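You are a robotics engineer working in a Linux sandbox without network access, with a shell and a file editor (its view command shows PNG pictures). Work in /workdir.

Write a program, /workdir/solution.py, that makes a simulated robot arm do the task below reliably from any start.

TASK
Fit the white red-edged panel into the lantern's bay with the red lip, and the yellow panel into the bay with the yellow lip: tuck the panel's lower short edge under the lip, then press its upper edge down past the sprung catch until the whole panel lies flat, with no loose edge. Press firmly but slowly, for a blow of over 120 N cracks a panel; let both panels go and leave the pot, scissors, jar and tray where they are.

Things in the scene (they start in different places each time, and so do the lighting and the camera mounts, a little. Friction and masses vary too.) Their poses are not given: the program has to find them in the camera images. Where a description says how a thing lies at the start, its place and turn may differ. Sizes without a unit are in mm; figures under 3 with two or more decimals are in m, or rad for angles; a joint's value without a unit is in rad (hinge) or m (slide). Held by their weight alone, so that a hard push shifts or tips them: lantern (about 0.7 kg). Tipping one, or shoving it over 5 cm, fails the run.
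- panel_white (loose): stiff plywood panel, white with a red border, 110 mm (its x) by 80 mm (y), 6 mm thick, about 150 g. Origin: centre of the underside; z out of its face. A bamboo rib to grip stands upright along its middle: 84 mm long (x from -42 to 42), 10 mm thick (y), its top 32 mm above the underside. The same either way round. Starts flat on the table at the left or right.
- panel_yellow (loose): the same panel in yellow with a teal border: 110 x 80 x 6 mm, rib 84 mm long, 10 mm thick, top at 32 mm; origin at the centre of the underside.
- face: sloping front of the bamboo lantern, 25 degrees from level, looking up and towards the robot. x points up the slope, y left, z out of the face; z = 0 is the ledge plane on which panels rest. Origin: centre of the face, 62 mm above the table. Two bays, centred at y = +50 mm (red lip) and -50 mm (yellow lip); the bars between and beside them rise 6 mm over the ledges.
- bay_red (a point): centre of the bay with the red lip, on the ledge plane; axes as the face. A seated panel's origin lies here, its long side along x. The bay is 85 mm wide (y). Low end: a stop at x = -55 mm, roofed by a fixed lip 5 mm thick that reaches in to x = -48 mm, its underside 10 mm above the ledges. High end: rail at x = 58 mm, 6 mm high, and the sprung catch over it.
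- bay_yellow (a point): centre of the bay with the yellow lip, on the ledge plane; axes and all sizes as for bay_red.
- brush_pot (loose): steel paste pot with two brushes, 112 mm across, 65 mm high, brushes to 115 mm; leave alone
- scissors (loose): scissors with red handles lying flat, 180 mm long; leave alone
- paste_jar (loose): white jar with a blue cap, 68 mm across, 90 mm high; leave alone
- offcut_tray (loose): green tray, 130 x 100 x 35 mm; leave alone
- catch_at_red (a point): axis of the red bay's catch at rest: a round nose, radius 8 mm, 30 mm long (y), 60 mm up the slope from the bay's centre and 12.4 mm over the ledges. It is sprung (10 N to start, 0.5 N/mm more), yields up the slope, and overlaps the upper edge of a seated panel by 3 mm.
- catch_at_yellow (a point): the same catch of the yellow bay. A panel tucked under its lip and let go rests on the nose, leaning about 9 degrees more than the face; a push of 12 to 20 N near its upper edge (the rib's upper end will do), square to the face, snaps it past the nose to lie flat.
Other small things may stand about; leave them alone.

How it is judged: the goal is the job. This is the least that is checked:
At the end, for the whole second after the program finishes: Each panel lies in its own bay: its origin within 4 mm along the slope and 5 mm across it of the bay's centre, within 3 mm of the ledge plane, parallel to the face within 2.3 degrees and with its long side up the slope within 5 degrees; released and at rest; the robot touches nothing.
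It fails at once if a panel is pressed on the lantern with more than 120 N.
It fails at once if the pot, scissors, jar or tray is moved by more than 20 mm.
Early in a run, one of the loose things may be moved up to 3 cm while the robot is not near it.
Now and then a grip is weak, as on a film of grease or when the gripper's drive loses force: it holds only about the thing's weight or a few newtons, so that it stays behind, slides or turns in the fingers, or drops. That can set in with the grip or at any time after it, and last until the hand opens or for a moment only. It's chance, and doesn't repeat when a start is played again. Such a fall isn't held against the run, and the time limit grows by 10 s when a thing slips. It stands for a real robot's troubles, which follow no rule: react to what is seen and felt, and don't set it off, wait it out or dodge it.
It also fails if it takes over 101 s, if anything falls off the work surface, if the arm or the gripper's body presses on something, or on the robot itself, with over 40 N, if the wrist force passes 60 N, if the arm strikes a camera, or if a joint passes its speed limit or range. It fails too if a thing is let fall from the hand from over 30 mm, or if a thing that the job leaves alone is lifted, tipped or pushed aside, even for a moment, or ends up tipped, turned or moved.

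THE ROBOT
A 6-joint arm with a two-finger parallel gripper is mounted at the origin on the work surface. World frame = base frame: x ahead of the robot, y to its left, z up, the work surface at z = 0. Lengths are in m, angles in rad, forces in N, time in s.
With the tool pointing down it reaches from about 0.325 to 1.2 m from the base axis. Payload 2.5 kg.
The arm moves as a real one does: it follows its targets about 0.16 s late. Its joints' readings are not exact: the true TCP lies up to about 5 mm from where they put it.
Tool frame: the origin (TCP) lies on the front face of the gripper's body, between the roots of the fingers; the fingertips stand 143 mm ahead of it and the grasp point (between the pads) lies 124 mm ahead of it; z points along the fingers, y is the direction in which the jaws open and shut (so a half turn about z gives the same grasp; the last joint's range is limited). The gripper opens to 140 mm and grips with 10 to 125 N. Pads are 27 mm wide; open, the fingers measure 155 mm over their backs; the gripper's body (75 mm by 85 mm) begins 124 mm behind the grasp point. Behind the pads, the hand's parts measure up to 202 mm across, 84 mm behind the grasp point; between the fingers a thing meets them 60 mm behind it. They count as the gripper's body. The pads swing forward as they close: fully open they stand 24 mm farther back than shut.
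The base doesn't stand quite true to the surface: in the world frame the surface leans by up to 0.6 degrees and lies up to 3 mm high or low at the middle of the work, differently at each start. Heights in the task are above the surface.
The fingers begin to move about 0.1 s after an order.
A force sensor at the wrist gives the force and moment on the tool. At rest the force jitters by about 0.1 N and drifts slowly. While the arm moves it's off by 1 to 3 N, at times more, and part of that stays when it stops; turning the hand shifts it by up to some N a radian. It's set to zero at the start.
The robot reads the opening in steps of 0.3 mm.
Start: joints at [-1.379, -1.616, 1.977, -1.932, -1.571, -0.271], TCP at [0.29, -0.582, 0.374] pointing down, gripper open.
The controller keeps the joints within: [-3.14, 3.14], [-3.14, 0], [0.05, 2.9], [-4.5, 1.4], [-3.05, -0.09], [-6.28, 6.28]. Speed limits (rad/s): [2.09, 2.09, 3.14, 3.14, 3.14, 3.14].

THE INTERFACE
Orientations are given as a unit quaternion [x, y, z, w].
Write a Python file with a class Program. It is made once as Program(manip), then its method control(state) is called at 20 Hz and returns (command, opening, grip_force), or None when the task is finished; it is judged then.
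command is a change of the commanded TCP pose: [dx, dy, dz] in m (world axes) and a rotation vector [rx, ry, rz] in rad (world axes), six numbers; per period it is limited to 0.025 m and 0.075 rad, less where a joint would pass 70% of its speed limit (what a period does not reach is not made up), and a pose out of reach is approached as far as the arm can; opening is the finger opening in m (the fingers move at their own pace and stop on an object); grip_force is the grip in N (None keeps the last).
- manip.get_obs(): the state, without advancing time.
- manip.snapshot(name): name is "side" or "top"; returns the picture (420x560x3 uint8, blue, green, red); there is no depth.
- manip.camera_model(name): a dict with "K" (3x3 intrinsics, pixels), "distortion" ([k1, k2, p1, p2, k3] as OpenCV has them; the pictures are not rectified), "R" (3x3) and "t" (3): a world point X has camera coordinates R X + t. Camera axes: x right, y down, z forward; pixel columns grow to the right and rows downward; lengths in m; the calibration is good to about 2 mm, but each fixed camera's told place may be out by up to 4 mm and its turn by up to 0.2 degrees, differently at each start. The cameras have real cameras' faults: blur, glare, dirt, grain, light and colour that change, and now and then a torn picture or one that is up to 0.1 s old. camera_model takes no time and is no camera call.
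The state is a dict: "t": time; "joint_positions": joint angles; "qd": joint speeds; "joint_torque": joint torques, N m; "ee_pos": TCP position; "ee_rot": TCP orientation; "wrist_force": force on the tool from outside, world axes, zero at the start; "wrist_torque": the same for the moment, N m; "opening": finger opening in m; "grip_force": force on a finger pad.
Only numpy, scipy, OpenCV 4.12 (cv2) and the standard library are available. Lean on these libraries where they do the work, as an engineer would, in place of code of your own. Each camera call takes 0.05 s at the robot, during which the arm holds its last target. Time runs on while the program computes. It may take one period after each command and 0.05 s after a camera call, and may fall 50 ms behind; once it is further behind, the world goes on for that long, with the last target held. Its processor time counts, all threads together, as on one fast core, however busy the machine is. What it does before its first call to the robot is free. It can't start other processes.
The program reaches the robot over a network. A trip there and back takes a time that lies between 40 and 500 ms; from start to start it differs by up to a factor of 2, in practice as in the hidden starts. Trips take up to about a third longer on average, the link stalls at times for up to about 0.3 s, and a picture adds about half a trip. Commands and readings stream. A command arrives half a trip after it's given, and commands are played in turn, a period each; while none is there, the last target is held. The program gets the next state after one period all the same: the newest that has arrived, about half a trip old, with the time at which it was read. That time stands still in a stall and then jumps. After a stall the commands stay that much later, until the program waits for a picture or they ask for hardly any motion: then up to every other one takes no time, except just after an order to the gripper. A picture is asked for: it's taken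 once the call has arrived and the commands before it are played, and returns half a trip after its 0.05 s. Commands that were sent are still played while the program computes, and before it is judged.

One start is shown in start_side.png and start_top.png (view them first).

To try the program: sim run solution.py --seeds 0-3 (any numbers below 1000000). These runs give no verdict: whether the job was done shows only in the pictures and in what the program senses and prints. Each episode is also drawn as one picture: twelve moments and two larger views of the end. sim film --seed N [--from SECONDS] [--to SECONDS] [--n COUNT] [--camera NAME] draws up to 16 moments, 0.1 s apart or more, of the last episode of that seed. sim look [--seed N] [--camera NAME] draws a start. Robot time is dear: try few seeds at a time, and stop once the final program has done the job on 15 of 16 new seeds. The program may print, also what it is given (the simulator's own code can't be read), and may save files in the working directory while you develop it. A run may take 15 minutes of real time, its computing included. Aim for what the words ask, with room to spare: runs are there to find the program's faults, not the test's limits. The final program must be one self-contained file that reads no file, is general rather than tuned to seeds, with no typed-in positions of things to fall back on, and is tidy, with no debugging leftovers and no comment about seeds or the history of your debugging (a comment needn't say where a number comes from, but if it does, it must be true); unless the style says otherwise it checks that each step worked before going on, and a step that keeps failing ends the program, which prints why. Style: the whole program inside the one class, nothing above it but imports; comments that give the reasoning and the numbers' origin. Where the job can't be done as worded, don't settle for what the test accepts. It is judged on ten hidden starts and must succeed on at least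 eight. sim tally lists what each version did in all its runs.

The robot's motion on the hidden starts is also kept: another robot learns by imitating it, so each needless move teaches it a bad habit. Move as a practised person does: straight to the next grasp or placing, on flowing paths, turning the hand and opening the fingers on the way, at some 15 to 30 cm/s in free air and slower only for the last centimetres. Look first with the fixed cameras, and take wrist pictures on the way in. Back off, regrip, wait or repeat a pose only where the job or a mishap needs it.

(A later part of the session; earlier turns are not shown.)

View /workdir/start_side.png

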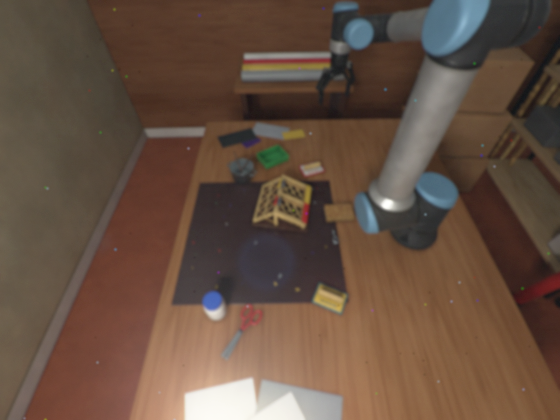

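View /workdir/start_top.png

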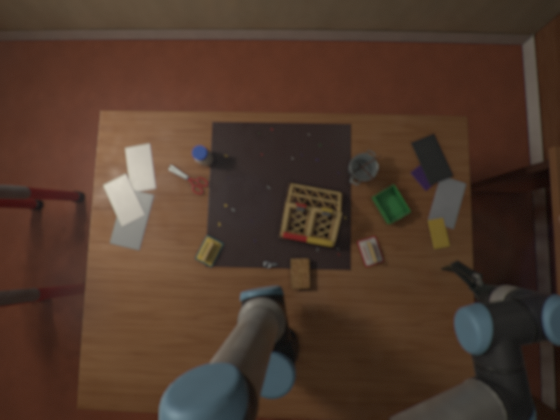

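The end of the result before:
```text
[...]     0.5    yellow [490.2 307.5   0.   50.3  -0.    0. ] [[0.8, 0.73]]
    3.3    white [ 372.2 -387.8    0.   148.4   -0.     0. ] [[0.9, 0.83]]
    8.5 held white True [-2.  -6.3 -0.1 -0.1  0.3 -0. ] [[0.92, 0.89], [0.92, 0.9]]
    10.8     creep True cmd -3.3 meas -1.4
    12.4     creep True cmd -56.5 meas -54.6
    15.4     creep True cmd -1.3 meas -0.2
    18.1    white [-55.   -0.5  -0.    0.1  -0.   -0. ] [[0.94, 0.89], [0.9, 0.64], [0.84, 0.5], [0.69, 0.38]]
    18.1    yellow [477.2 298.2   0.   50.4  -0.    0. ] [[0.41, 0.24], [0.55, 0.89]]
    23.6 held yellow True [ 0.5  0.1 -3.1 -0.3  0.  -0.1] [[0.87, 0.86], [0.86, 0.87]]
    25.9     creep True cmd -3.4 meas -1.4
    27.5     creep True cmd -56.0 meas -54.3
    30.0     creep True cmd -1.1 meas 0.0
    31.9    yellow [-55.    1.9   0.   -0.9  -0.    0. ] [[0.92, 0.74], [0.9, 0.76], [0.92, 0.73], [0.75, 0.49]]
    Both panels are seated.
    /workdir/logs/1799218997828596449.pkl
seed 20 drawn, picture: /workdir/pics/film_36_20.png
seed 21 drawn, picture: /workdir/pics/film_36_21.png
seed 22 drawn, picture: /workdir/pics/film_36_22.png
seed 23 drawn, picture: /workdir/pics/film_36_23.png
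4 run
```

```bash
cd /workdir && sim run solution.py --seeds 100-103 2>&1 | tail -60
```

```bash
cd /workdir && cat solution.py | head -520
```

```bash
cd /workdir && sed -n '521,1100p' solution.py
```

```text
seed 100: ran (45.4 s, 5.08 s of it while the program computed)
  peaks (forces smoothed over 0.04 s; joint_speed as a share of its limit): {'wrist_N': 15.35, 'joint_speed': 0.6}
  printed:
    The white panel, try 1: the grip is too weak to press.
    Both panels are seated.
seed 101: stopped at 22.25 s: the force at the wrist passed 60 N (22.25 s, 2.04 s of it while the program computed)
  peaks (forces smoothed over 0.04 s; joint_speed as a share of its limit): {'wrist_N': 62.57, 'joint_speed': 0.38}
  printed:
    The yellow panel, try 1: it couldn't be carried.
seed 102: stopped at 5.03 s: the force at the wrist passed 60 N (5.03 s, 1.32 s of it while the program computed)
  peaks (forces smoothed over 0.04 s; joint_speed as a share of its limit): {'wrist_N': 62.9, 'joint_speed': 0.15}
seed 103: ran (34.11 s, 2.8 s of it while the program computed)
  peaks (forces smoothed over 0.04 s; joint_speed as a share of its limit): {'wrist_N': 15.63, 'joint_speed': 0.4}
  printed:
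    Both panels are seated.
seed 100 drawn, picture: /workdir/pics/film_40_100.png
seed 101 drawn, picture: /workdir/pics/film_40_101.png
seed 102 drawn, picture: /workdir/pics/film_40_102.png
seed 103 drawn, picture: /workdir/pics/film_40_103.png
4 run
```

```text
from itertools import product

import cv2
import numpy as np
from numpy.linalg import inv, norm
from scipy.interpolate import BPoly, interp1d
from scipy.spatial.transform import Rotation, Slerp


class Program:
    """Fits the two panels into the lantern's bays.

    A pixel is 4 mm, cameras and arm disagree by several mm, and a bay leaves 2.5 mm of
    play. So poses come from fitting drawn models to both pictures, and the held panel is
    measured once more just over its bay, where the errors of cameras, arm and grasp cancel.
    The ledge, the stop and the seat are then found by touch, without letting go of the rib.
    """

    DT = 0.05
    SLOPE = np.radians(25)
    FACE_HEIGHT = 0.062
    BAY_Y = {"white": 0.05, "yellow": -0.05}

    # The held panel's place in its bay is (x, y, z, tilt) of its lower edge's underside.
    # At 15 degrees the upper end passes 6 mm over the nose while the lower edge lands 8 mm
    # short of the lip; at 12.5 degrees the edge has 2 mm of headroom under the lip.
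    HOVER = np.array([-0.028, 0, 0.020, np.radians(15)])
    LAND_X = -0.040
    TUCK_TILT = np.radians(12.5)
    STOP_X = -0.055 + 0.006 * np.sin(TUCK_TILT)     # the edge's upper corner meets the stop first

    OPEN = 0.040        # 15 mm on each side of the rib, yet within the panel's outline
    GRIP = 60.0         # measured: the rib doesn't turn under the forces of seating
    TRIES = 5           # for each panel

    # Which of x, y, z, yaw, rise and roll a lying panel's fit may change.
    IN_BAY, FLAT, LOOSE = [1, 3], [0, 1, 3], [0, 1, 2, 3, 4, 5]

    BLUR = 1.4          # pixels; measured, about the same in both cameras
    LIKE = 0.56         # likeness from which a fitted model counts as seen
    # Rough colours (blue, green, red), used to search for things and to recognise them.
    BAMBOO = (0.45, 0.70, 0.82)
    COLOURS = {
        "ground": (0.30, 0.34, 0.43), "hand": (0.1, 0.1, 0.1), "board": (0.2, 0.25, 0.35),
        "back": (0.30, 0.45, 0.55), "inside": (0.1, 0.12, 0.17),
        "nose": (0.5, 0.5, 0.5), "red lip": (0.28, 0.28, 0.82), "yellow lip": (0.3, 0.75, 0.85),
        "white": (0.82, 0.85, 0.88), "white border": (0.2, 0.2, 0.7),
        "yellow": (0.3, 0.75, 0.85), "yellow border": (0.35, 0.35, 0.1),
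    }

    class Mishap(Exception):
        """A step didn't work; the panel has to be found and taken again."""

    def __init__(self, manip):
        cv2.setNumThreads(1)
        self.manip = manip
        self.tips = self.pose(z=0.142)  # fingertips in the tool's frame, a little open
        self.paints = {"ground": 0, "hand": 1}
        self.body, self.lips, self.noses = self.lantern_models()
        self.models = {name: self.panel_model(name) for name in self.BAY_Y}
        self.palette = np.array([self.COLOURS.get(p.split("/")[0], self.BAMBOO) for p in self.paints],
                                np.float32) ** 2.2
        self.cameras = {c: manip.camera_model(c) for c in ("top", "side")}
        self.camera_fix = {c: np.eye(4) for c in self.cameras}
        self.face = None                # pose of the lantern's face
        self.panels = {}                # poses of the panels that lie somewhere
        self.tries = dict.fromkeys(self.BAY_Y, 0)
        self.in_hand = None             # pose of the tool in the held panel's frame
        self.aside = None               # how far left of the arm's readings the cameras see the hand
        self.state = self.target = self.home = self.rest = None
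        self.readings = []
        self.opening, self.grip = 0.14, self.GRIP
        self.steps = self.job()

    def control(self, state):
        self.state = state
        self.readings.append(state)
        return next(self.steps, None)

    # ------------------------------------------------------------------ poses

    @staticmethod
    def pose(x=0.0, y=0.0, z=0.0, yaw=0.0, rise=0.0, roll=0.0):
        """A 4x4 pose; `rise` lifts the +x end."""
        T = np.eye(4)
        T[:3, :3] = Rotation.from_euler("ZYX", [yaw, -rise, roll]).as_matrix()
        T[:3, 3] = x, y, z
        return T

    @staticmethod
    def parts_of(T):
        """The inverse of pose(): x, y, z, yaw, rise, roll."""
        return np.r_[T[:3, 3], Rotation.from_matrix(T[:3, :3]).as_euler("ZYX") * (1, -1, 1)]

    def face_pose(self, x, y, yaw):
        return self.pose(x, y, self.FACE_HEIGHT, yaw, self.SLOPE)

    # ----------------------------------------------------------------- models
    # A model is a list of patches (four corners in mm, paint, rod diameter),
    # drawn in order. Patches that share a paint share one colour, which is
    # solved for in each picture, so the fit doesn't depend on the lighting.

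    @staticmethod
    def box(x, y, z, top, ends=None, sides=None):
        (a, b), (c, d), (e, f) = x, sorted(y), z
        patches = [([(a, c, f), (b, c, f), (b, d, f), (a, d, f)], top, 0)]
        if ends:
            patches += [([(b, c, e), (b, d, e), (b, d, f), (b, c, f)], ends, 0),
                        ([(a, d, e), (a, c, e), (a, c, f), (a, d, f)], ends, 0)]
        if sides:
            patches += [([(b, d, e), (a, d, e), (a, d, f), (b, d, f)], sides, 0),
                        ([(a, c, e), (b, c, e), (b, c, f), (a, c, f)], sides, 0)]
        return patches

    @staticmethod
    def rod(a, b, diameter, paint):
        return [([a, b, b, a], paint, diameter)]

    def pack(self, patches):
        corners, paints, diameters = zip(*patches)
        ids = [self.paints.setdefault(p, len(self.paints)) for p in paints]
        return np.array(corners, float) / 1000, np.array(ids), np.array(diameters) / 1000

    def lantern_models(self):
        """The lantern in its face's frame; also its lips and its noses, which may cover a panel.

        Bays, lips and noses are as the task gives them; the other sizes were
        measured by fitting this model to camera pictures.
        """
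        box, rod = self.box, self.rod
        # Base board, back slope and posts, in level axes under the face's centre.
        level = box((-66, 158), (-113, 113), (0, 5), "board")
        level += [([(62, -101, 83), (148, -101, 17), (148, 101, 17), (62, 101, 83)], "back", 0)]
        level += rod((106, -101, 49), (106, 101, 49), 5, "back rod")
        level += rod((148, -101, 17), (148, 101, 17), 7, "back rod")
        for s in (-1, 1):
            level += rod((62, s * 101, 83), (148, s * 101, 17), 7, "back rod")
            level += rod((56, s * 102, 10), (56, s * 102, 80), 12, "post")
            level += rod((-58, s * 102, 10), (-58, s * 102, 30), 12, "post")
        face = self.face_pose(0, 0, 0)
        body = [((np.array(c) - 1000 * face[:3, 3]) @ face[:3, :3], p, d) for c, p, d in level]

        body += box((-60, 65), (-100, 100), (-8.5, -8.5), "inside")
        for y in (-50, 50):
            for x in (-36.5, 0, 36.5):
                for s in (-29.5, 29.5):
                    body += rod((x - s, y - 36, -8.5), (x + s, y + 36, -8.5), 5, "lattice")
        body += box((54, 60), (-93, 93), (-10, 0), "ledge", "ledge")
        for y in ((-93, -84), (-16, 16), (84, 93)):
            body += box((-58, 58), y, (-10, 0), "ledge", None, "ledge")
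        body += box((58, 69), (-107.5, 107.5), (0, 6), "bar", "bar end")
        for y in ((-107.5, -92.5), (-7.5, 7.5), (92.5, 107.5)):
            body += box((-70.5, 69), y, (0, 6), "bar", None, "bar side")
        body += box((-70.5, 69), (-107.5, 107.5), (-8, 0), None, None, "bar side")[1:]
        lips, noses = [], []
        for s, paint in ((-1, "yellow lip"), (1, "red lip")):
            body += box((61, 75), (s * 31, s * 69), (6, 19), paint, paint, paint)
            noses += box((53, 67), (s * 35, s * 65), (8, 18), "nose", "nose", "nose")
            body += box((-71.5, -55), (s * 0.5, s * 99), (0, 10), paint, paint, paint)
            lips += box((-71.5, -48), (s * 0.5, s * 99), (10, 15), paint, paint, paint)
        return self.pack(body + noses + lips), self.pack(lips), self.pack(noses)

    def panel_model(self, name):
        """A panel; the border's width and the two printed lines were measured in pictures."""
        box = self.box
        # The hand and the rib often shade one half, so each half has paints of its own.
        patches = []
        for s in (-1, 1):
            patches += box((-55, 55), (0, s * 40), (0, 6), *[f"{name} border/{s}"] * 3)
        patches = [p for p in patches if any(corner[1] for corner in p[0])]
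        for s in (-1, 1):
            patches += box((-49, 49), (0, s * 34), (6, 6), f"{name}/{s}")
            patches += box((-42, 42), (0, s * 18), (6, 6), f"{name}/by the rib {s}")
            patches += self.rod((-31, s * 22, 6), (31, s * 22, 6), 3, f"{name}/line {s}")
        patches += box((-42, 42), (-5, 5), (6, 32), f"rib/{name}", *[f"rib/{name} side"] * 2)
        return self.pack(patches)

    def hand_model(self, opening):
        """A rough outline of the gripper and wrist in the tool's frame."""
        half = 500 * opening
        patches = []
        for s in (-1, 1):
            for x in (-9, 0, 9):
                patches += self.rod((x, s * (half + 4), 143), (x, s * (half + 4), 75), 9, "hand")
            for x in (-8, 8):
                patches += self.rod((x, s * (half + 10), 80), (x, s * (half + 48), 55), 16, "hand")
                patches += self.rod((x, s * (half + 48), 62), (x, s * 50, -15), 18, "hand")
                patches += self.rod((x, s * (half + 12), 80), (x, s * 15, -5), 20, "hand")
        patches += self.rod((0, 0, 8), (0, 0, -110), 86, "hand")
        patches += self.rod((0, 0, -100), (0, 0, -270), 100, "hand")
        return self.pack(patches)

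    # ---------------------------------------------------------------- drawing

    def camera_matrix(self, view):
        return view["P"] @ self.camera_fix[view["camera"]]

    @staticmethod
    def project(P, points):
        h = points @ P[:, :3].T + P[:, 3]
        return h[..., :2] / h[..., 2:], h[..., 2]

    def draw(self, view, scene, window):
        """For each pixel of the window, the share that each paint has in it after blur."""
        x, y, w, h = window
        n, fine = len(self.paints), 6
        P = self.camera_matrix(view)
        labels = np.zeros((h * fine, w * fine), np.uint8)
        for T, (corners, paints, diameters) in scene:
            uv, depth = self.project(P @ T, corners)
            uv = (uv - (x, y) + 0.5) * fine - 0.5
            # A rod is a ribbon turned towards the camera.
            along = uv[:, 1] - uv[:, 0]
            half = diameters * view["f"] * fine / (2 * depth[:, 0] * (np.hypot(*along.T) + 1e-9))
            uv += (along[:, ::-1] * (1, -1) * half[:, None])[:, None] * [[-1], [-1], [1], [1]]
            a, b = uv[:, 2] - uv[:, 0], uv[:, 3] - uv[:, 1]
            facing = a[:, 0] * b[:, 1] < a[:, 1] * b[:, 0]
            for quad, paint in zip(np.round(uv[facing] * 16).astype(np.int32), paints[facing]):
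                cv2.fillConvexPoly(labels, quad, int(paint), cv2.LINE_8, 4)
        cell = ((np.arange(h * fine) // fine * w)[:, None] + np.arange(w * fine) // fine) * n
        share = np.bincount((cell + labels).ravel(), minlength=h * w * n).reshape(h, w, n)
        return cv2.GaussianBlur(share.astype(np.float32) / fine ** 2, (0, 0), self.BLUR)

    def window_round(self, view, T, model, margin):
        uv = self.project(self.camera_matrix(view) @ T, model[0])[0].reshape(-1, 2)
        size = np.array(view["image"].shape[1::-1])
        low = np.clip(uv.min(0).astype(int) - margin, 0, size - 8)
        high = np.clip(uv.max(0).astype(int) + margin + 2, low + 8, size)
        return (*low, *(high - low))

    # ---------------------------------------------------------------- fitting

    def compare(self, view, scene, focus, reach):
        """Sets up the comparison of a picture with drawings like `scene`, round the part `focus`.

        Returns a function from a scene to its weighted colour errors.
        Pixels count where `focus` has a share of over `reach`.
        """
        x, y, w, h = window = self.window_round(view, *focus, 5)
        cover = 1 - self.draw(view, [focus], window)[..., 0]
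        share = self.draw(view, scene, window)
        used = (cover > reach) & (share[..., self.paints["hand"]] < 0.3)
        if (used & (cover > 0.5)).sum() < 60:
            return lambda _: np.zeros(0)
        present = np.flatnonzero(share[used].sum(0) > 0.3)
        rows, cols = np.nonzero(used)
        u, v = (cols - cols.mean()) / 30, (rows - rows.mean()) / 30
        # Glare and uneven light: a smooth term for the things, another for the ground.
        smooth = np.c_[u, v, u * u, u * v, v * v]
        ground = share[used][:, :1]
        smooth = np.c_[smooth * ground, smooth * (1 - ground)]
        # Blur mixes light, not pixel values, so colours are solved for in linear light.
        raw = view["image"][y:y + h, x:x + w][used].T
        light, clipped = raw ** 2.2, raw > 0.97
        per_light = 1 / (2.2 * np.maximum(raw, 0.15 * raw.max()) ** 1.2)

        def solve(share, weight):
            A = np.c_[share[used][:, present], smooth]
            B = A * weight[:, :, None]
            Bt = B.transpose(0, 2, 1)
            colours = np.linalg.solve(Bt @ B + 1e-3 * np.eye(A.shape[1]),
                                      Bt @ (light * weight)[:, :, None])[..., 0]
            return colours @ A.T - light

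        # Shadows, dirt and hot pixels are outliers; a clipped pixel is only a lower bound.
        weight = per_light
        for _ in range(3):
            error = solve(share, weight) * per_light
            loose = np.where(clipped & (error > 0), 0.05, 1)
            noise = 1.5 * np.median(np.abs(error[~clipped])) + 0.002 if (~clipped).any() else 1
            weight = per_light * loose / np.hypot(1, error * loose / (2.5 * noise))
        weight = weight / noise
        # A shadow's edge would shift a panel by 2 mm, so there brightness counts less than hue.
        brighter = light * weight / (norm(light * weight, axis=0) + 1e-9)
        ignored = 0.0 if focus[1] is self.body else 0.7

        def errors(scene):
            error = solve(self.draw(view, scene, window), weight) * weight
            return (error - ignored * brighter * (error * brighter).sum(0)).ravel()

        return errors

    def likeness(self, view, scene, focus):
        """How well the visible part of `focus`, drawn in its usual colours, matches a picture.

        Free colours would fit many things, so this is what tells a right fit from a wrong one.
        """
        x, y, w, h = window = self.window_round(view, *focus, 5)
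        share = self.draw(view, scene, window)
        visible = share[..., np.unique(focus[1][1])].sum(2)
        used = (visible > 0.15) & (share[..., self.paints["hand"]] < 0.2)
        if (used & (visible > 0.5)).sum() < 60:
            return 0.0
        seen, drawn = view["image"][y:y + h, x:x + w], (share @ self.palette) ** (1 / 2.2)
        gain = 1.0
        for _ in range(4):
            # The picture's exposure and tint, including what that clips.
            gain *= (seen[used].mean(0) + 1e-3) / np.minimum(gain * drawn[used], 1).mean(0)
        drawn = np.minimum(gain * drawn, 1)
        # The lantern shows by its light and dark; a panel by its hues, which shadows leave alone.
        ignored = 0.3 if focus[1] is self.body else 0.9

        def detail(image):
            image = cv2.GaussianBlur(np.log(image + 0.2 * image.mean() + 1e-3), (0, 0), 0.7)
            image -= cv2.GaussianBlur(image, (0, 0), 2)
            return (image - ignored * image.mean(2, keepdims=True))[used]

        seen, drawn = detail(seen), detail(drawn)
        return float((seen * drawn).sum() / (norm(seen) * norm(drawn) + 1e-9))

    def fit(self, views, build, start, step, spread, reach, rounds):
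        """Gauss-Newton fit of the numbers that `build` turns into (scene, focus).

        `spread` is how far each number is expected to lie from `start`. The drawing is
        rasterised, so slopes are taken over whole `step`s, about a third of a pixel.
        Returns the numbers and each view's likeness.
        """
        step = np.array(step)
        # Neighbouring pixels' errors go together: about 30 values make one independent one.
        pull = np.sqrt(30) * step / spread
        x, probes = np.zeros(len(step)), np.eye(len(step))
        for turn in range(rounds):
            scene, focus = build(start + x * step)
            checks = [self.compare(view, scene, focus, reach) for view in views]

            def errors(x):
                scene = build(start + x * step)[0]
                return np.concatenate([check(scene) for check in checks] + [pull * x])

            now = errors(x)
            J = np.array([errors(x + probe) - now for probe in probes.T]).T @ inv(probes)
            change = np.linalg.lstsq(J, -now, rcond=None)[0]
            # The outlier weights hold a step back, so a longer one is tried too.
            change *= min((1, 2), key=lambda k: norm(errors(x + k * change)))
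            x += np.clip(change, -5, 5)
            if turn and np.abs(change).max() < 0.25:
                break
            # Probing the weak directions on their own, and farther, keeps the raster's noise
            # from damping them. Alternate sides keep the slopes from being one-sided.
            strength, directions = np.linalg.eigh(J.T @ J)
            directions *= np.sign(directions.T @ np.ones(len(x)) + 1e-9) * (-1) ** (turn + 1)
            probes = directions * np.clip(0.5 * np.sqrt(strength.max() / strength), 0.8, 2)
        x = start + x * step
        return x, np.array([self.likeness(view, *build(x)) for view in views])

    def search(self, views, plane, area, parts, yaws):
        """The likeliest (score, x, y, yaw) of a thing on `plane` within `area`, by correlation.

        `parts` is the thing's scene when it stands at the plane's origin.
        """
        cell = 0.005
        x0, x1, y0, y1 = area
        r = cell * round(norm(parts[0][1][0][..., :2], axis=2).max() / cell + 2)
        centre = plane @ self.pose((x0 + x1) / 2, (y0 + y1) / 2)

        def detail(image, P, left, right, low, high):
            # The picture as it lies on the plane, without slow changes of light.
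            H = P @ np.array([[cell, 0, left], [0, cell, low], [0, 0, 0], [0, 0, 1]])
            size = round((right - left) / cell) + 1, round((high - low) / cell) + 1
            flat = cv2.warpPerspective(image, H, size, flags=cv2.INTER_LINEAR | cv2.WARP_INVERSE_MAP,
                                       borderMode=cv2.BORDER_REPLICATE)
            flat -= cv2.GaussianBlur(flat, (0, 0), 3)
            return flat - 0.7 * flat.mean(2, keepdims=True)

        scores = [0] * len(yaws)
        for view in views:
            P = self.camera_matrix(view)
            picture = detail(view["image"], P @ plane, x0 - r, x1 + r, y0 - r, y1 + r)
            # Evening out the contrast keeps glare or shade from hiding a thing.
            power = cv2.GaussianBlur((picture ** 2).sum(2), (0, 0), 5)
            picture /= np.sqrt(power + 0.3 * np.median(power) + 1e-9)[..., None]
            for i, yaw in enumerate(yaws):
                scene = [(centre @ self.pose(yaw=yaw) @ T, model) for T, model in parts]
                window = self.window_round(view, *scene[0], 8)
                drawn = (self.draw(view, scene, window) @ self.palette) ** (1 / 2.2)
                crop = np.array([[1, 0, -window[0]], [0, 1, -window[1]], [0, 0, 1]])
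                template = detail(drawn, crop @ P @ centre, -r, r, -r, r)
                score = cv2.matchTemplate(picture, template / norm(template), cv2.TM_CCORR)
                # The cameras may disagree by a cell or so.
                scores[i] = scores[i] + score + cv2.dilate(score, np.ones((3, 3)))
        best, turn = np.max(scores, 0), np.argmax(scores, 0)
        peaks = zip(*np.nonzero(best == cv2.dilate(best, np.ones((9, 9)))))
        return sorted(((best[i, j], x0 + j * cell, y0 + i * cell, yaws[turn[i, j]]) for i, j in peaks),
                      reverse=True)[:3]

    # ----------------------------------------------------------------- seeing

    def look(self):
        views = []
        for camera, model in self.cameras.items():
            K = model["K"]
            image = cv2.undistort(self.manip.snapshot(camera), K, model["distortion"])
            views.append({"camera": camera, "image": image.astype(np.float32) / 255,
                          "f": K[0, 0], "P": K @ np.c_[model["R"], model["t"]]})
        self.state = self.manip.get_obs()
        return views

    def scene(self, face, panels, held=None, hand=None):
        """Everything that is modelled, from back to front."""
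        scene = [(T, self.models[name]) for name, T in panels.items() if not self.on_lantern(T)]
        scene.append((face, self.body))
        for name, T in panels.items():
            if self.on_lantern(T):
                # The bars hide a panel's sides as far as it is sunk between them.
                corners, paints, diameters = self.models[name]
                on_face = inv(face) @ T
                x, _, z = np.moveaxis(corners @ on_face[:3, :3].T + on_face[:3, 3], -1, 0)
                sunk = np.clip(0.006 - z, 0, 0.006) * (corners[..., 2] == 0)
                scene.append((T, (corners + sunk[..., None] * (0, 0, 1), paints, diameters)))
                if (z[x < -0.04] < 0.004).any():
                    scene.append((face, self.lips))
                if (z[x > 0.05] < 0.008).any():
                    scene.append((face, self.noses))
        return scene + ([held] if held else []) + [hand or self.hand()]

    def hand(self):
        return self.tool(), self.hand_model(self.state["opening"])

    def see_lantern(self, views, held=None):
        """Updates the lantern's pose, and makes the cameras agree on it. True if seen."""
        hand = self.hand()

        def riding(face):
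            # Panels on the lantern move with it.
            return {name: face @ inv(self.face) @ T if self.on_lantern(T) else T
                    for name, T in self.panels.items()}

        def build(x):
            face = self.face_pose(*x)
            return self.scene(face, riding(face), held, hand), (face, self.body)

        def fit(start):
            fits = [self.fit([view], build, np.array(start), [0.0013, 0.0013, 0.013], 1, 0.03, 10)
                    for view in views]
            return {view["camera"]: x for view, (x, like) in zip(views, fits) if like[0] > self.LIKE - 0.1}

        seen = {} if self.face is None else fit(self.parts_of(self.face)[[0, 1, 3]])
        if len(seen) < 2:
            # The face looks towards the robot, within its reach.
            found = fit(self.search(views, self.pose(z=self.FACE_HEIGHT), (0.4, 0.8, -0.27, 0.27),
                                    [(self.pose(rise=self.SLOPE), self.body)],
                                    np.radians(np.arange(-36, 37, 12)))[0][1:])
            seen = max(seen, found, key=len)
        if len(seen) < (2 if self.face is None else 1):
            return False
        face = self.face_pose(*np.mean(list(seen.values()), 0))
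        self.panels, self.face = riding(face), face
        for camera, x in seen.items():
            self.camera_fix[camera] = self.camera_fix[camera] @ self.face_pose(*x) @ inv(face)
        return True

    def fit_panel(self, views, name, T, free):
        """Fits a lying panel from the pose T, moving it about its -x edge: (likeness, pose)."""
        hand, edge = self.hand(), self.pose(0.055)

        def placed(x):
            change = np.zeros(6)
            change[free] = x
            return T @ inv(edge) @ self.pose(*change) @ edge

        def build(x):
            return (self.scene(self.face, {**self.panels, name: placed(x)}, hand=hand),
                    (placed(x), self.models[name]))

        step = np.array([0.0013] * 3 + [0.02] * 3)[free]
        spread = np.array([0.02, 0.02, 0.01, 0.3, 0.15, 0.1])[free]
        x, like = self.fit(views, build, np.zeros(len(free)), step, spread, 0.15, 10)
        if free is self.FLAT and like.min() < self.LIKE - 0.1 and like.max() > self.LIKE:
            # On the table one camera is enough, if the other is blocked or dazzled.
            x, like = self.fit([views[like.argmax()]], build, x, step, spread, 0.15, 6)
            return 0.85 * like[0], placed(x)
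        # A camera whose view the hand blocks has no say.
        return like.sum() / max(1, np.count_nonzero(like)), placed(x)

    def search_panel(self, views, name, base, area):
        """The likeliest poses of a panel lying flat on the plane `base`, as (score, pose)."""
        top = self.pose(z=0.006)
        found = self.search(views, base @ top, area, [(inv(top), self.models[name])],
                            np.radians(np.arange(0, 180, 18)))
        return [(score, base @ self.pose(x, y, yaw=yaw)) for score, x, y, yaw in found]

    def propped(self, views, name, T):
        """Of the heights and tilts that look like T from the top camera, the one most like both pictures."""
        P, hand = self.camera_matrix(views[0]), self.hand()
        ray = -inv(P[:, :3]) @ P[:, 3] - T[:3, 3]
        ray /= ray @ T[:3, 2]
        poses = [self.pose(*(ray * z)) @ T @ self.pose(rise=rise, roll=roll) for z, rise, roll
                 in product((-0.008, 0.002, 0.012, 0.024), (-0.22, 0, 0.22), (-0.25, 0, 0.25))]
        return max(poses, key=lambda T: sum(
            self.likeness(view, self.scene(self.face, {**self.panels, name: T}, hand=hand), (T, self.models[name]))
            for view in views))

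    def places_for(self, views, name):
        """Rounds of (pose, freedoms) to try for a panel, from the likeliest to the least likely."""
        def on_table(*areas):
            found = sorted((f for area in areas for f in self.search_panel(views, name, np.eye(4), area)),
                           key=lambda f: -f[0])
            return [(T, self.FLAT) for score, T in found[:3] if score >= 0.75 * found[0][0]]

        last = self.panels.get(name)
        if last is not None and not self.on_lantern(last):
            x, y, _, yaw, _, _ = self.parts_of(last)
            yield [(self.pose(x, y, yaw=yaw), self.FLAT)]
            yield on_table((x - 0.05, x + 0.05, y - 0.05, y + 0.05))
        elif self.tries[name]:
            # Seated; tucked in and resting on the nose; or farther up, on top of the nose.
            yield [(self.bay(name) @ self.edge_pose((x, 0, 0, np.radians(tilt))), self.IN_BAY)
                   for x, tilt in ((-0.055, 0), (-0.054, 9), (-0.049, 11), (-0.043, 11.5))]
        # A template's perspective holds over one half of the table.
        flat = on_table((0.25, 0.75, -0.55, 0), (0.25, 0.75, 0, 0.55))
        yield flat
        if self.tries[name]:
            # It may have fallen askew onto the lantern, or lean against it.
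            askew = self.search_panel(views[:1], name, self.face @ self.pose(z=0.016), (-0.09, 0.06, -0.12, 0.12))
            leaning = [self.pose(z=0.016) @ T for T, _ in flat if self.gap(T) < -0.001]
            for T in [T for _, T in askew] + leaning:
                yield [(self.propped(views, name, T), self.LOOSE)]

    def see_panel(self, views, name):
        """Updates the pose of a panel that lies somewhere, rib up. True if seen."""
```

```text
        felt_seated = name in self.panels and self.seated(name, self.panels[name])
        best = (0.0, None)
        for starts in self.places_for(views, name):
            for start, free in starts:
                like, T = self.fit_panel(views, name, start, free)
                # Where the pictures can hardly tell, the simpler pose and what was felt decide.
                like += 0.07 * (free is self.IN_BAY) - 0.03 * (free is self.LOOSE)
                like += 0.05 * (felt_seated and self.seated(name, T))
                if like > best[0]:
                    best = like, T
            if best[0] > self.LIKE + (0 if felt_seated else 0.12):
                break
        if best[0] > self.LIKE:
            self.panels[name] = best[1]
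        return best[0] > self.LIKE

    def see_held(self, views, name):
        """Measures how the panel sits in the hand, as the cameras see it. True if seen."""
        tool, model = self.tool(), self.models[name]
        expected = tool @ inv(self.in_hand)
        hand = self.hand_model(self.state["opening"])
        if not self.see_lantern(views, (expected, model)):
            return False
        # The pads fix yaw and roll, but a slip can turn the rib about the grasp point.
        pivot = self.pose(z=0.024)

        def placed(x):
            return expected @ pivot @ self.pose(*x) @ inv(pivot)

        def build(x):
            hand_pose = expected @ self.pose(0, x[1]) @ self.in_hand
            return (self.scene(self.face, self.panels, (placed(x), model), (hand_pose, hand)),
                    (placed(x), model))

        # Once measured, the sideways offset of the hand is known to about 1.5 mm.
        known = self.aside is not None
        ys = [0] if known else [-0.006, -0.002, 0.002, 0.006]

        def fit(start, turn):
            spread = np.array([0.01, 0.0015 if known else 0.008, 0.008, 0.01, turn, 0.01])
            return self.fit(views, build, np.array(start, float), [0.0013] * 3 + [0.025] * 3, spread, 0.03, 10)

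        # The fit reaches about 6 mm, so it starts from the best of a grid: first one
        # for a sound grip, then if need be one for a panel that has slid or turned.
        fits = []
        for grid in (product([0], ys, [-0.006, 0, 0.006], [0], [0], [0]),
                     product([-0.015, 0, 0.015], [0], [-0.01, 0], [0], np.linspace(-0.45, 0.45, 7), [0])):
            fits.append(fit(max(grid, key=lambda x: sum(self.likeness(v, *build(x)) for v in views)), 0.25))
            if fits[-1][1].min() > self.LIKE + 0.1:
                break
        x, like = max(fits, key=lambda f: f[1].sum())
        if like.mean() < self.LIKE or like.min() < 0.25:
            return False
        if abs(x[4]) < np.radians(2.5):
            # So small a turn is the measurement's noise rather than a slip.
            x = fit(x * (1, not known, 1, 0, 0, 0), 0.01)[0]
        self.aside = (self.aside or 0) + x[1]
        self.in_hand = inv(placed(x)) @ tool
        return True

    def in_bay(self, name, T):
        """A panel's x, y, z, yaw, tilt and roll in its bay, taken at its lower edge."""
        T = inv(self.bay(name)) @ T
        if T[0, 0] < 0:
            T = T @ self.pose(yaw=np.pi)
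        return self.parts_of(T @ self.pose(-0.055))

    @staticmethod
    def on_lantern(T):
        return T[2, 3] >= 0.02

    def bay(self, name):
        return self.face @ self.pose(y=self.BAY_Y[name])

    def between_bars(self, name, T):
        """Whether a lying panel has its lower edge on the ledges of its own bay."""
        x, y, z, yaw, tilt, roll = self.in_bay(name, T)
        return (-0.060 < x < -0.035 and abs(y) < 0.0045 and abs(z) < 0.0045
                and abs(yaw) < 0.07 and abs(roll) < 0.05 and tilt < 0.28)

    def seated(self, name, T):
        # Resting on the nose it would lean by 9 degrees; nothing holds it in between.
        x, _, _, _, tilt, _ = self.in_bay(name, T)
        return self.between_bars(name, T) and x < -0.051 and abs(tilt) < np.radians(4.5)

    def unseated(self):
        return [name for name, T in self.panels.items() if not self.seated(name, T)]

    def gap(self, T, size=(0.055, 0.04)):
        """The least height of a panel's underside over the table or the lantern's hull."""
        grid = np.mgrid[-1:1:9j, -1:1:5j, 0:1].reshape(3, -1).T * (*size, 0)
        level = self.face @ self.pose(rise=-self.SLOPE)
        x, y, z = ((grid @ T[:3, :3].T + T[:3, 3] - level[:3, 3]) @ level[:3, :3]).T
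        # The hull has 20 mm to spare at its sides. Lips, catches and ribs stand out of the face.
        proud = np.where(x < -0.047, 0.015, np.where(x > 0.025, 0.021, 0.006))
        for other in filter(self.on_lantern, self.panels.values()):
            _, across, height, _ = (inv(self.face) @ other)[:, 3]
            proud = np.where(np.abs(y - across) < 0.02, height + 0.032, proud)
        roof = np.minimum(x * np.tan(self.SLOPE) + proud / np.cos(self.SLOPE), 0.06)
        over = (np.abs(y) < 0.128) & (x > -0.087) & (x < 0.173)
        return (z - np.where(over, roof, -self.FACE_HEIGHT)).min()

    # ----------------------------------------------------------------- moving

    def tool(self):
        T = np.eye(4)
        T[:3, :3] = Rotation.from_quat(self.state["ee_rot"]).as_matrix()
        T[:3, 3] = self.state["ee_pos"]
        return T

    def force(self, readings=2):
        return np.mean([state["wrist_force"] for state in self.readings[-readings:]], 0)

    @staticmethod
    def turn_between(A, B):
        return Rotation.from_matrix(B[:3, :3] @ A[:3, :3].T).as_rotvec()

    def send(self, T):
        command = np.r_[T[:3, 3] - self.target[:3, 3], self.turn_between(self.target, T)]
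        self.target = T
        yield command, self.opening, self.grip

    def hold(self, seconds, until=lambda: False):
        for _ in range(round(seconds / self.DT)):
            if until():
                break
            yield from self.send(self.target)

    def curve(self, start, goal, leave=(0, 0, 0), arrive=(0, 0, 0)):
        """Poses along an arc that sets out along `leave` and comes in from `arrive`."""
        a, b = start[:3, 3], goal[:3, 3]
        u = np.linspace(0, 1, 80)

        def bezier(*points):
            return BPoly(np.array(points, float)[:, None], [0, 1])(u)

        poses = np.tile(np.eye(4), (len(u), 1, 1))
        poses[:, :3, 3] = bezier(a, a + np.multiply(leave, 0.6), a + leave,
                                 b + arrive, b + np.multiply(arrive, 0.6), b)
        # The hand turns in step with the crossing, not while it rises or comes down.
        turns = np.outer(bezier(0, 0, 0, 1, 1, 1), self.turn_between(start, goal))
        poses[:, :3, :3] = Rotation.from_rotvec(turns).as_matrix() @ start[:3, :3]
        return poses

    def follow(self, poses, speed=0.28, brake=0.4, stop=lambda: False):
        """Runs along tool poses, speeding up and braking evenly. False if `stop` ended it."""
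        turns = Rotation.from_matrix(poses[:, :3, :3])
        # A radian counts as 0.24 m, which keeps turns under the controller's 1.5 rad/s.
        lengths = np.maximum(norm(np.diff(poses[:, :3, 3], axis=0), axis=1),
                             0.24 * (turns[1:] * turns[:-1].inv()).magnitude())
        s = np.r_[0, np.cumsum(lengths + 1e-9)]
        place, turn = interp1d(s, poses[:, :3, 3], axis=0), Slerp(s, turns)
        done = v = 0.0
        while done < s[-1]:
            if stop():
                return False
            v = min(speed, v + 0.6 * self.DT, np.sqrt(2 * brake * (s[-1] - done)))
            done = min(s[-1], done + v * self.DT)
            T = np.eye(4)
            T[:3, :3], T[:3, 3] = turn(done).as_matrix(), place(done)
            yield from self.send(T)
        return True

    def headroom(self, tool):
        """The height of the half-open fingers' tips over the table or the lantern's hull."""
        return self.gap(self.pose(*(tool @ self.tips)[:3, 3]), (0.03, 0.03))

    def route(self, goal, arrive=0.02):
        """The empty hand's path: out and in along the fingers, and over the lantern if need be."""
        start = self.target
        out = -start[:3, 2] * (0.09 if self.headroom(start) < 0.03 else 0.0)
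        for lift in np.arange(0, 0.2, 0.02):
            tips = self.curve(start @ self.tips, goal @ self.tips,
                              out + (0, 0, lift), -arrive * goal[:3, 2] + (0, 0, lift))
            poses = tips @ inv(self.tips)
            between = np.minimum(norm(tips[:, :2, 3] - tips[0, :2, 3], axis=1),
                                 norm(tips[:, :2, 3] - tips[-1, :2, 3], axis=1)) > 0.045
            if all(self.headroom(T) > 0.02 for T in poses[between][::3]):
                break
        return poses

    def creep(self, pose_at, measure, start, end, rate, lead, felt):
        """Lowers a coordinate from `start` to `end` until `felt`. Returns (was it felt, last value).

        Readings are some 0.4 s behind the commands. A command is never more than `lead` ahead
        of the last reading, which bounds the force whatever the network does.
        """
        value, idle = start, 0.0
        while not felt():
            if idle > 1.5:
                return False, value
            wanted = min(value, max(end, value - rate * self.DT, measure() - lead(value)))
            idle = idle + self.DT if value - wanted < 0.02 * rate * self.DT else 0.0
            value = wanted
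            yield from self.send(pose_at(value))
        return True, value

    # --------------------------------------------------------------- handling

    def empty(self):
        # The pads yield: the 10 mm rib reads about 6 mm in a firm grip.
        return self.state["opening"] < 0.003

    def weak(self, share=0.3):
        return self.state["grip_force"] < share * self.GRIP

    def grasp_for(self, name):
        """The tool's pose in the lying panel's frame, and that panel's pose, +x going up the slope."""
        hover = self.bay(name) @ self.edge_pose(self.HOVER)
        # Over the bay the hand leans towards the robot. If that would bring the wrist, 0.34 m
        # behind the grasp point, within 0.30 m of the base, the rib is taken at a slant.
        for slant in np.radians(np.arange(0, 15, 2)):
            wrist = hover @ self.pose(z=0.035, rise=-slant) @ self.pose(z=0.34)
            if norm(wrist[:2, 3]) > 0.30:
                break
        # Fingertips 11 mm over the plywood, for the errors in height. Held 6 mm from the rib's
        # middle towards its upper end, the weight has only a short lever both level and tilted.
        tips = self.pose(0.006, 0, 0.017 + 0.0135 * np.sin(slant), rise=-slant)
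        options = [(tips @ self.pose(z=0.142, yaw=a, roll=np.pi), self.panels[name] @ self.pose(yaw=b))
                   for a in (0, np.pi) for b in (0, np.pi)]
        return min(options, key=lambda o: norm(self.turn_between(self.target, o[1] @ o[0]))
                   + 3 * norm(self.turn_between(o[1], hover)))

    def edge_pose(self, edge):
        x, y, z, tilt = edge
        return self.pose(x, y, z, rise=tilt) @ self.pose(0.055)

    def lookout(self, name):
        """A pose on the way to the grasp from which the side camera sees the panel."""
        in_hand, panel = self.grasp_for(name)
        back = self.pose(y=-0.03, z=0.11) if not self.on_lantern(panel) else self.pose(-0.03, z=0.07)
        return back @ panel @ in_hand

    def release(self):
        self.opening = self.OPEN
        yield from self.hold(1.5, lambda: self.state["opening"] > 0.02)
        self.grip = self.GRIP

    def take(self, name):
        self.in_hand, panel = self.grasp_for(name)
        if panel[2, 2] < np.cos(np.radians(45)):
            raise self.Mishap("it lies too steeply to be taken")
        grasp, aside = panel @ self.in_hand, self.aside or 0.0
        if self.on_lantern(panel):
            # Between the bars, the fingers must close without pushing the panel sideways.
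            grasp = self.pose(*(-aside * self.face[:3, 1])) @ grasp
        self.in_hand = self.pose(y=-aside) @ self.in_hand
        rest = self.force()

        def blocked():
            return (self.force(1) - rest) @ grasp[:3, 2] < -14

        if not (yield from self.follow(self.route(grasp, 0.05), brake=0.12, stop=blocked)):
            raise self.Mishap("the fingers met something on the way down")
        yield from self.close()
        del self.panels[name]
        return grasp @ inv(self.in_hand)

    def close(self):
        self.opening = 0.0
        yield from self.hold(2.0, lambda: self.state["opening"] < 0.012)
        yield from self.hold(0.3, lambda: self.empty() or not self.weak(0.8))
        if self.empty():
            raise self.Mishap("the fingers closed on nothing")

    def carry(self, name, panel):
        """Takes the panel to just over its bay, no higher than needed in case it drops."""
        hover = self.bay(name) @ self.edge_pose(self.HOVER)
        x, _, z = self.in_bay(name, panel)[:3]
        if self.on_lantern(panel) and -0.065 < x < -0.044 and abs(z) < 0.008:
            # It may be under a lip: draw it out along its own plane first.
            out = self.face[:3, 0] - panel[:3, 2] * (self.face[:3, 0] @ panel[:3, 2])
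            panel = self.pose(*(0.012 * out + 0.001 * panel[:3, 2])) @ panel
            yield from self.follow(self.curve(self.target, panel @ self.in_hand), 0.04)
        lifts = [(a, b) for a in np.arange(0.09, 0.26, 0.03) for b in np.arange(0.02, 0.12, 0.02)]
        for leave, arrive in sorted(lifts, key=sum):
            leave -= panel[2, 3]
            poses = self.curve(panel, hover, leave * panel[:3, 2], arrive * self.face[:3, 2])
            near_ends = [min(norm(T[:3, 3] - panel[:3, 3]), norm(T[:3, 3] - hover[:3, 3])) for T in poses]
            if all(self.gap(T) > min(0.02, 0.3 * d - 0.005)
                   for T, d in zip(poses[::3], near_ends[::3]) if d > 0.02):
                break
        start, rest = self.target, self.force()

        def barely_lifted():
            return norm(self.target[:3, 3] - start[:3, 3]) < 0.025

        def trouble():
            return self.empty() or norm(self.force() - rest) > 25 or (self.weak(0.8) and barely_lifted())

        for _ in range(self.TRIES):
            if (yield from self.follow(poses @ self.in_hand, stop=trouble)):
                return
            if self.empty() or not barely_lifted():
                break
            # The grip went weak with the panel still on its place: take it afresh.
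            self.opening = self.OPEN
            yield from self.follow(self.curve(self.target, start), 0.08)
            yield from self.release()
            yield from self.close()
        raise self.Mishap("it slipped out of the fingers" if self.empty() else "it couldn't be carried")

    def put_down(self):
        """Lowers a badly held panel onto what is under it; a light grip lets it settle."""
        self.grip = 10.0
        yield from self.hold(0.4)
        start, rest = self.target, self.force(4)
        fall = max(0.0, self.gap(start @ inv(self.in_hand))) + 0.010
        yield from self.creep(lambda z: self.pose(z=z) @ start, lambda: self.tool()[2, 3] - start[2, 3],
                              0.0, -fall, 0.03, lambda _: 0.006,
                              lambda: self.force()[2] - rest[2] > 5 or self.empty())

    def tool_at(self, name, *edge):
        """The tool's pose that puts the held panel's lower edge at (x, y, z, tilt) in its bay."""
        return self.bay(name) @ self.edge_pose(edge) @ self.in_hand

    def edge(self, name):
        """Where the arm's readings put the held panel's lower edge."""
        return self.in_bay(name, self.tool() @ inv(self.in_hand))

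    def shift(self, name, *edge):
        yield from self.follow(self.curve(self.target, self.tool_at(name, *edge)), 0.05, 0.2)

    def felt(self):
        """The force on the held panel along the face's axes."""
        if self.empty() or self.weak():
            raise self.Mishap("the grip gave way in the bay")
        return (self.force() - self.rest) @ self.face[:3, :3]

    def aim(self, name):
        """Over the bay, measures the held panel and the lantern in the same pictures."""
        yield from self.hold(1.5, lambda: norm((self.tool() - self.target)[:3, 3]) < 0.002)
        if self.empty() or self.weak():
            raise self.Mishap("the grip gave way over the bay")
        if not any(self.see_held(self.look(), name) for _ in range(2)):
            raise self.Mishap("it wasn't seen in the hand")
        # The fingers need the rib between them, and the arm can't lean much farther.
        tips = (self.in_hand @ self.tips)[:, 3]
        if abs(tips[0]) > 0.03 or tips[2] > 0.028 or not -0.14 < np.arcsin(-self.in_hand[0, 2]) < 0.4:
            raise self.Mishap("it has slipped in the fingers")
        # The sensor's offset changes with every quick move, so its zero is taken here.
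        yield from self.hold(0.1)
        self.rest = self.force(2)
        x, y = self.edge(name)[:2]
        if x < self.LAND_X or np.hypot(x - self.HOVER[0], y) > 0.015:
            # The lantern has been moved: come over the bay before going down.
            yield from self.shift(name, *self.HOVER)

    def land(self, name, y):
        """Lowers the edge until it touches, and returns its height."""
        x, tilt = self.LAND_X, self.HOVER[3]
        yield from self.shift(name, x, y, 0.008, tilt)
        touched, _ = yield from self.creep(
            lambda z: self.tool_at(name, x, y, z, tilt), lambda: self.edge(name)[2], 0.008, -0.008, 0.02,
            lambda z: 0.006 if z > 0.002 else 0.0022, lambda: self.felt()[2] > 2.5)
        if not touched:
            raise self.Mishap("the ledge wasn't felt")
        # Hand and arm yield by about 1 mm to 5 N here (measured).
        return self.edge(name)[2] + self.felt()[2] / 5000

    def side_touched(self, since):
        """+1 if the landing after reading number `since` was on the panel's left corner, else -1."""
        axes, before = self.face[:3, :3], self.readings[since]
        force = np.array([s["wrist_force"] - self.rest for s in self.readings[since:]]) @ axes
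        moment = np.array([s["wrist_torque"] - before["wrist_torque"] for s in self.readings[since:]]) @ axes
        # The sensor's moments are about a point 0.37 m over the edge (measured).
        leaning = moment[:, 0] - 0.37 * force[:, 1]
        return 1 if leaning @ (force[:, 2] * (force[:, 2] > 2.5)) > 0 else -1

    def slide(self, name, x, y, z, tilt):
        """Slides the edge down the slope until it is stopped.

        Returns where it was stopped (None if nowhere), and the edge's last (x, y, z, tilt).
        """
        def edge_at(at):
            return at, y, z, np.interp(at, [min(-0.051, x - 0.002), x], [min(tilt, self.TUCK_TILT), tilt])

        free = []

        def stopped():
            # The lantern slides at about 2 N, hardly more than the sensor's offset may have
            # changed, so the first free millimetres give a new zero.
            at, force = self.edge(name)[0], self.felt()
            if at > x - 0.0025 and at > self.STOP_X + 0.006:
                if at < x - 0.0003 and force[2] < 2.5:
                    free.append(force[0])
                return force[0] > 8
            return force[0] - np.median(free or [0.0]) > 1.2

        touched, at = yield from self.creep(
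            lambda at: self.tool_at(name, *edge_at(at)), lambda: self.edge(name)[0], x, self.STOP_X - 0.008,
            0.015, lambda at: 0.006 if at > self.STOP_X + 0.001 else 0.002, stopped)
        return self.edge(name)[0] if touched else None, edge_at(at)

    def tuck(self, name):
        """Brings the edge onto the ledges and under the lip. Returns what slide() does."""
        y = 0.0
        for _ in range(4):
            since = len(self.readings) - 1
            z = yield from self.land(name, y)
            # An edge that rides on a bar lands 6 mm higher, and the lip's face stops it 7 mm
            # sooner. The cameras may be some mm out in either, so both are heeded.
            if z < 0.005:
                # Just clear of the ledge there is no friction, so the stop can be felt.
                stop, edge = yield from self.slide(name, self.LAND_X, y, z + 0.0007, self.HOVER[3])
                if stop is None:
                    raise self.Mishap("the stop wasn't felt")
                if stop - self.STOP_X < min(0.004, 0.006 - z):
                    self.aside -= y
                    return stop, edge
            yield from self.shift(name, self.LAND_X, y, max(z + 0.002, 0.008), self.HOVER[3])
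            yield from self.hold(0.4)
            y -= 0.0025 * self.side_touched(since)
        raise self.Mishap("it kept landing on a bar")

    def press(self, name, stop, edge):
        """Turns the panel about its lower edge, past the nose, until the ledges bear it."""
        x, y, z, tilt = edge
        # The last millimetre has drawn the lantern along the table, which lifts the ledge.
        z += (stop - x) * np.tan(self.SLOPE)

        def turned(a):
            # The edge's upper corner stays at the stop, and its underside settles on the ledge.
            return self.tool_at(name, x - 0.006 * (np.sin(tilt) - np.sin(a)), y,
                                z - 0.001 * min(1 - a / tilt, 1), a)

        pushes = []

        def flat():
            # The nose is passed between 9 and 4 degrees; the force after that is the ledges'.
            force = self.felt()
            if self.weak(0.8):
                raise self.Mishap("the grip is too weak to press")
            if norm(force) > 33:
                raise self.Mishap("it jammed on the catch")
            pushes.append(force[2])
            return self.edge(name)[4] < np.radians(3) and force[2] > 9

        touched, _ = yield from self.creep(
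            turned, lambda: self.edge(name)[4], tilt, np.radians(-5), np.radians(8),
            lambda a: np.radians(2.5 if a > np.radians(1.5) else 1.3), flat)
        # A panel that turns in the fingers resists steadily. The catch resists and then gives.
        if not touched or np.max(np.maximum.accumulate(pushes) - pushes) < 4:
            raise self.Mishap("it wasn't felt to snap flat")

    # -------------------------------------------------------------------- job

    def place(self, name):
        """One try at a panel, from where it lies until it is let go."""
        landed = self.between_bars(name, self.panels[name])
        panel = yield from self.take(name)
        if landed:
            # An earlier try got this far. Take its weight, and go on from there.
            x, y, z, _, tilt, _ = self.in_bay(name, panel)
            self.panels[name] = panel
            yield from self.shift(name, x + 0.002, y, z + 0.002, tilt + 0.02)
            yield from self.hold(0.5)
            self.rest = self.force(3)
            stop, edge = yield from self.slide(name, x + 0.002, y, z + 0.002, tilt + 0.02)
            if stop is None:
                raise self.Mishap("the stop wasn't felt")
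        else:
            yield from self.carry(name, panel)
            yield from self.aim(name)
            stop, edge = yield from self.tuck(name)
            self.panels[name] = self.bay(name) @ self.edge_pose(edge)
        yield from self.press(name, stop, edge)
        self.opening = self.OPEN
        yield from self.send(self.tool())
        yield from self.release()
        self.panels[name] = self.bay(name)

    def let_go(self, name):
        """After a mishap: eases off, lays the panel down if it is in the air, and opens."""
        if name in self.panels or not self.empty():
            yield from self.follow(self.curve(self.target, self.tool()))
        if name not in self.panels and not self.empty():
            if self.gap(self.target @ inv(self.in_hand)) > -0.003:
                yield from self.put_down()
            self.panels[name] = self.target @ inv(self.in_hand)
        yield from self.release()

    def back_off(self):
        """Draws the fingers just far enough away for the cameras to see what was left there."""
        if self.headroom(self.target) < 0.06:
            away = self.pose(-0.035, z=0.01) @ self.target @ self.pose(z=-0.06)
            yield from self.follow(self.curve(self.target, away, -0.05 * self.target[:3, 2]))
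        yield from self.hold(0.2)

    def survey(self, names):
        """Finds the lantern and these panels; from the start pose if the arm hides them here."""
        for attempt in range(4):
            if attempt == 2 and self.target is not self.home:
                yield from self.follow(self.route(self.home))
                yield from self.hold(0.3)
            views = self.look()
            if self.see_lantern(views) and all([self.see_panel(views, name) for name in names]):
                return True
        print("Stopping: can't find the lantern and the panels lying rib up.")
        return False

    def job(self):
        self.target = self.home = self.tool()
        names, unchecked = list(self.BAY_Y), []
        if not (yield from self.survey(names)):
            return
        self.opening = self.OPEN
        while left := self.unseated():
            name = min(left, key=lambda n: norm(self.panels[n][:2, 3] - self.target[:2, 3]))
            if self.tries[name] == self.TRIES:
                print(f"Stopping: the {name} panel isn't seated after {self.TRIES} tries.")
                return
            if unchecked or not self.tries[name]:
                # One look on the way serves to check the last panel, and to find this
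                # one again in case it has been moved.
                yield from self.follow(self.route(self.lookout(name)))
                if not (yield from self.survey(unchecked + [name])):
                    return
            self.tries[name] += 1
            unchecked = [name]
            try:
                yield from self.place(name)
                if self.unseated():
                    continue
            except self.Mishap as mishap:
                print(f"The {name} panel, try {self.tries[name]}: {mishap}.")
                yield from self.let_go(name)
            yield from self.back_off()
            if not (yield from self.survey(unchecked)):
                return
            unchecked = []
        print("Both panels are seated.")
```

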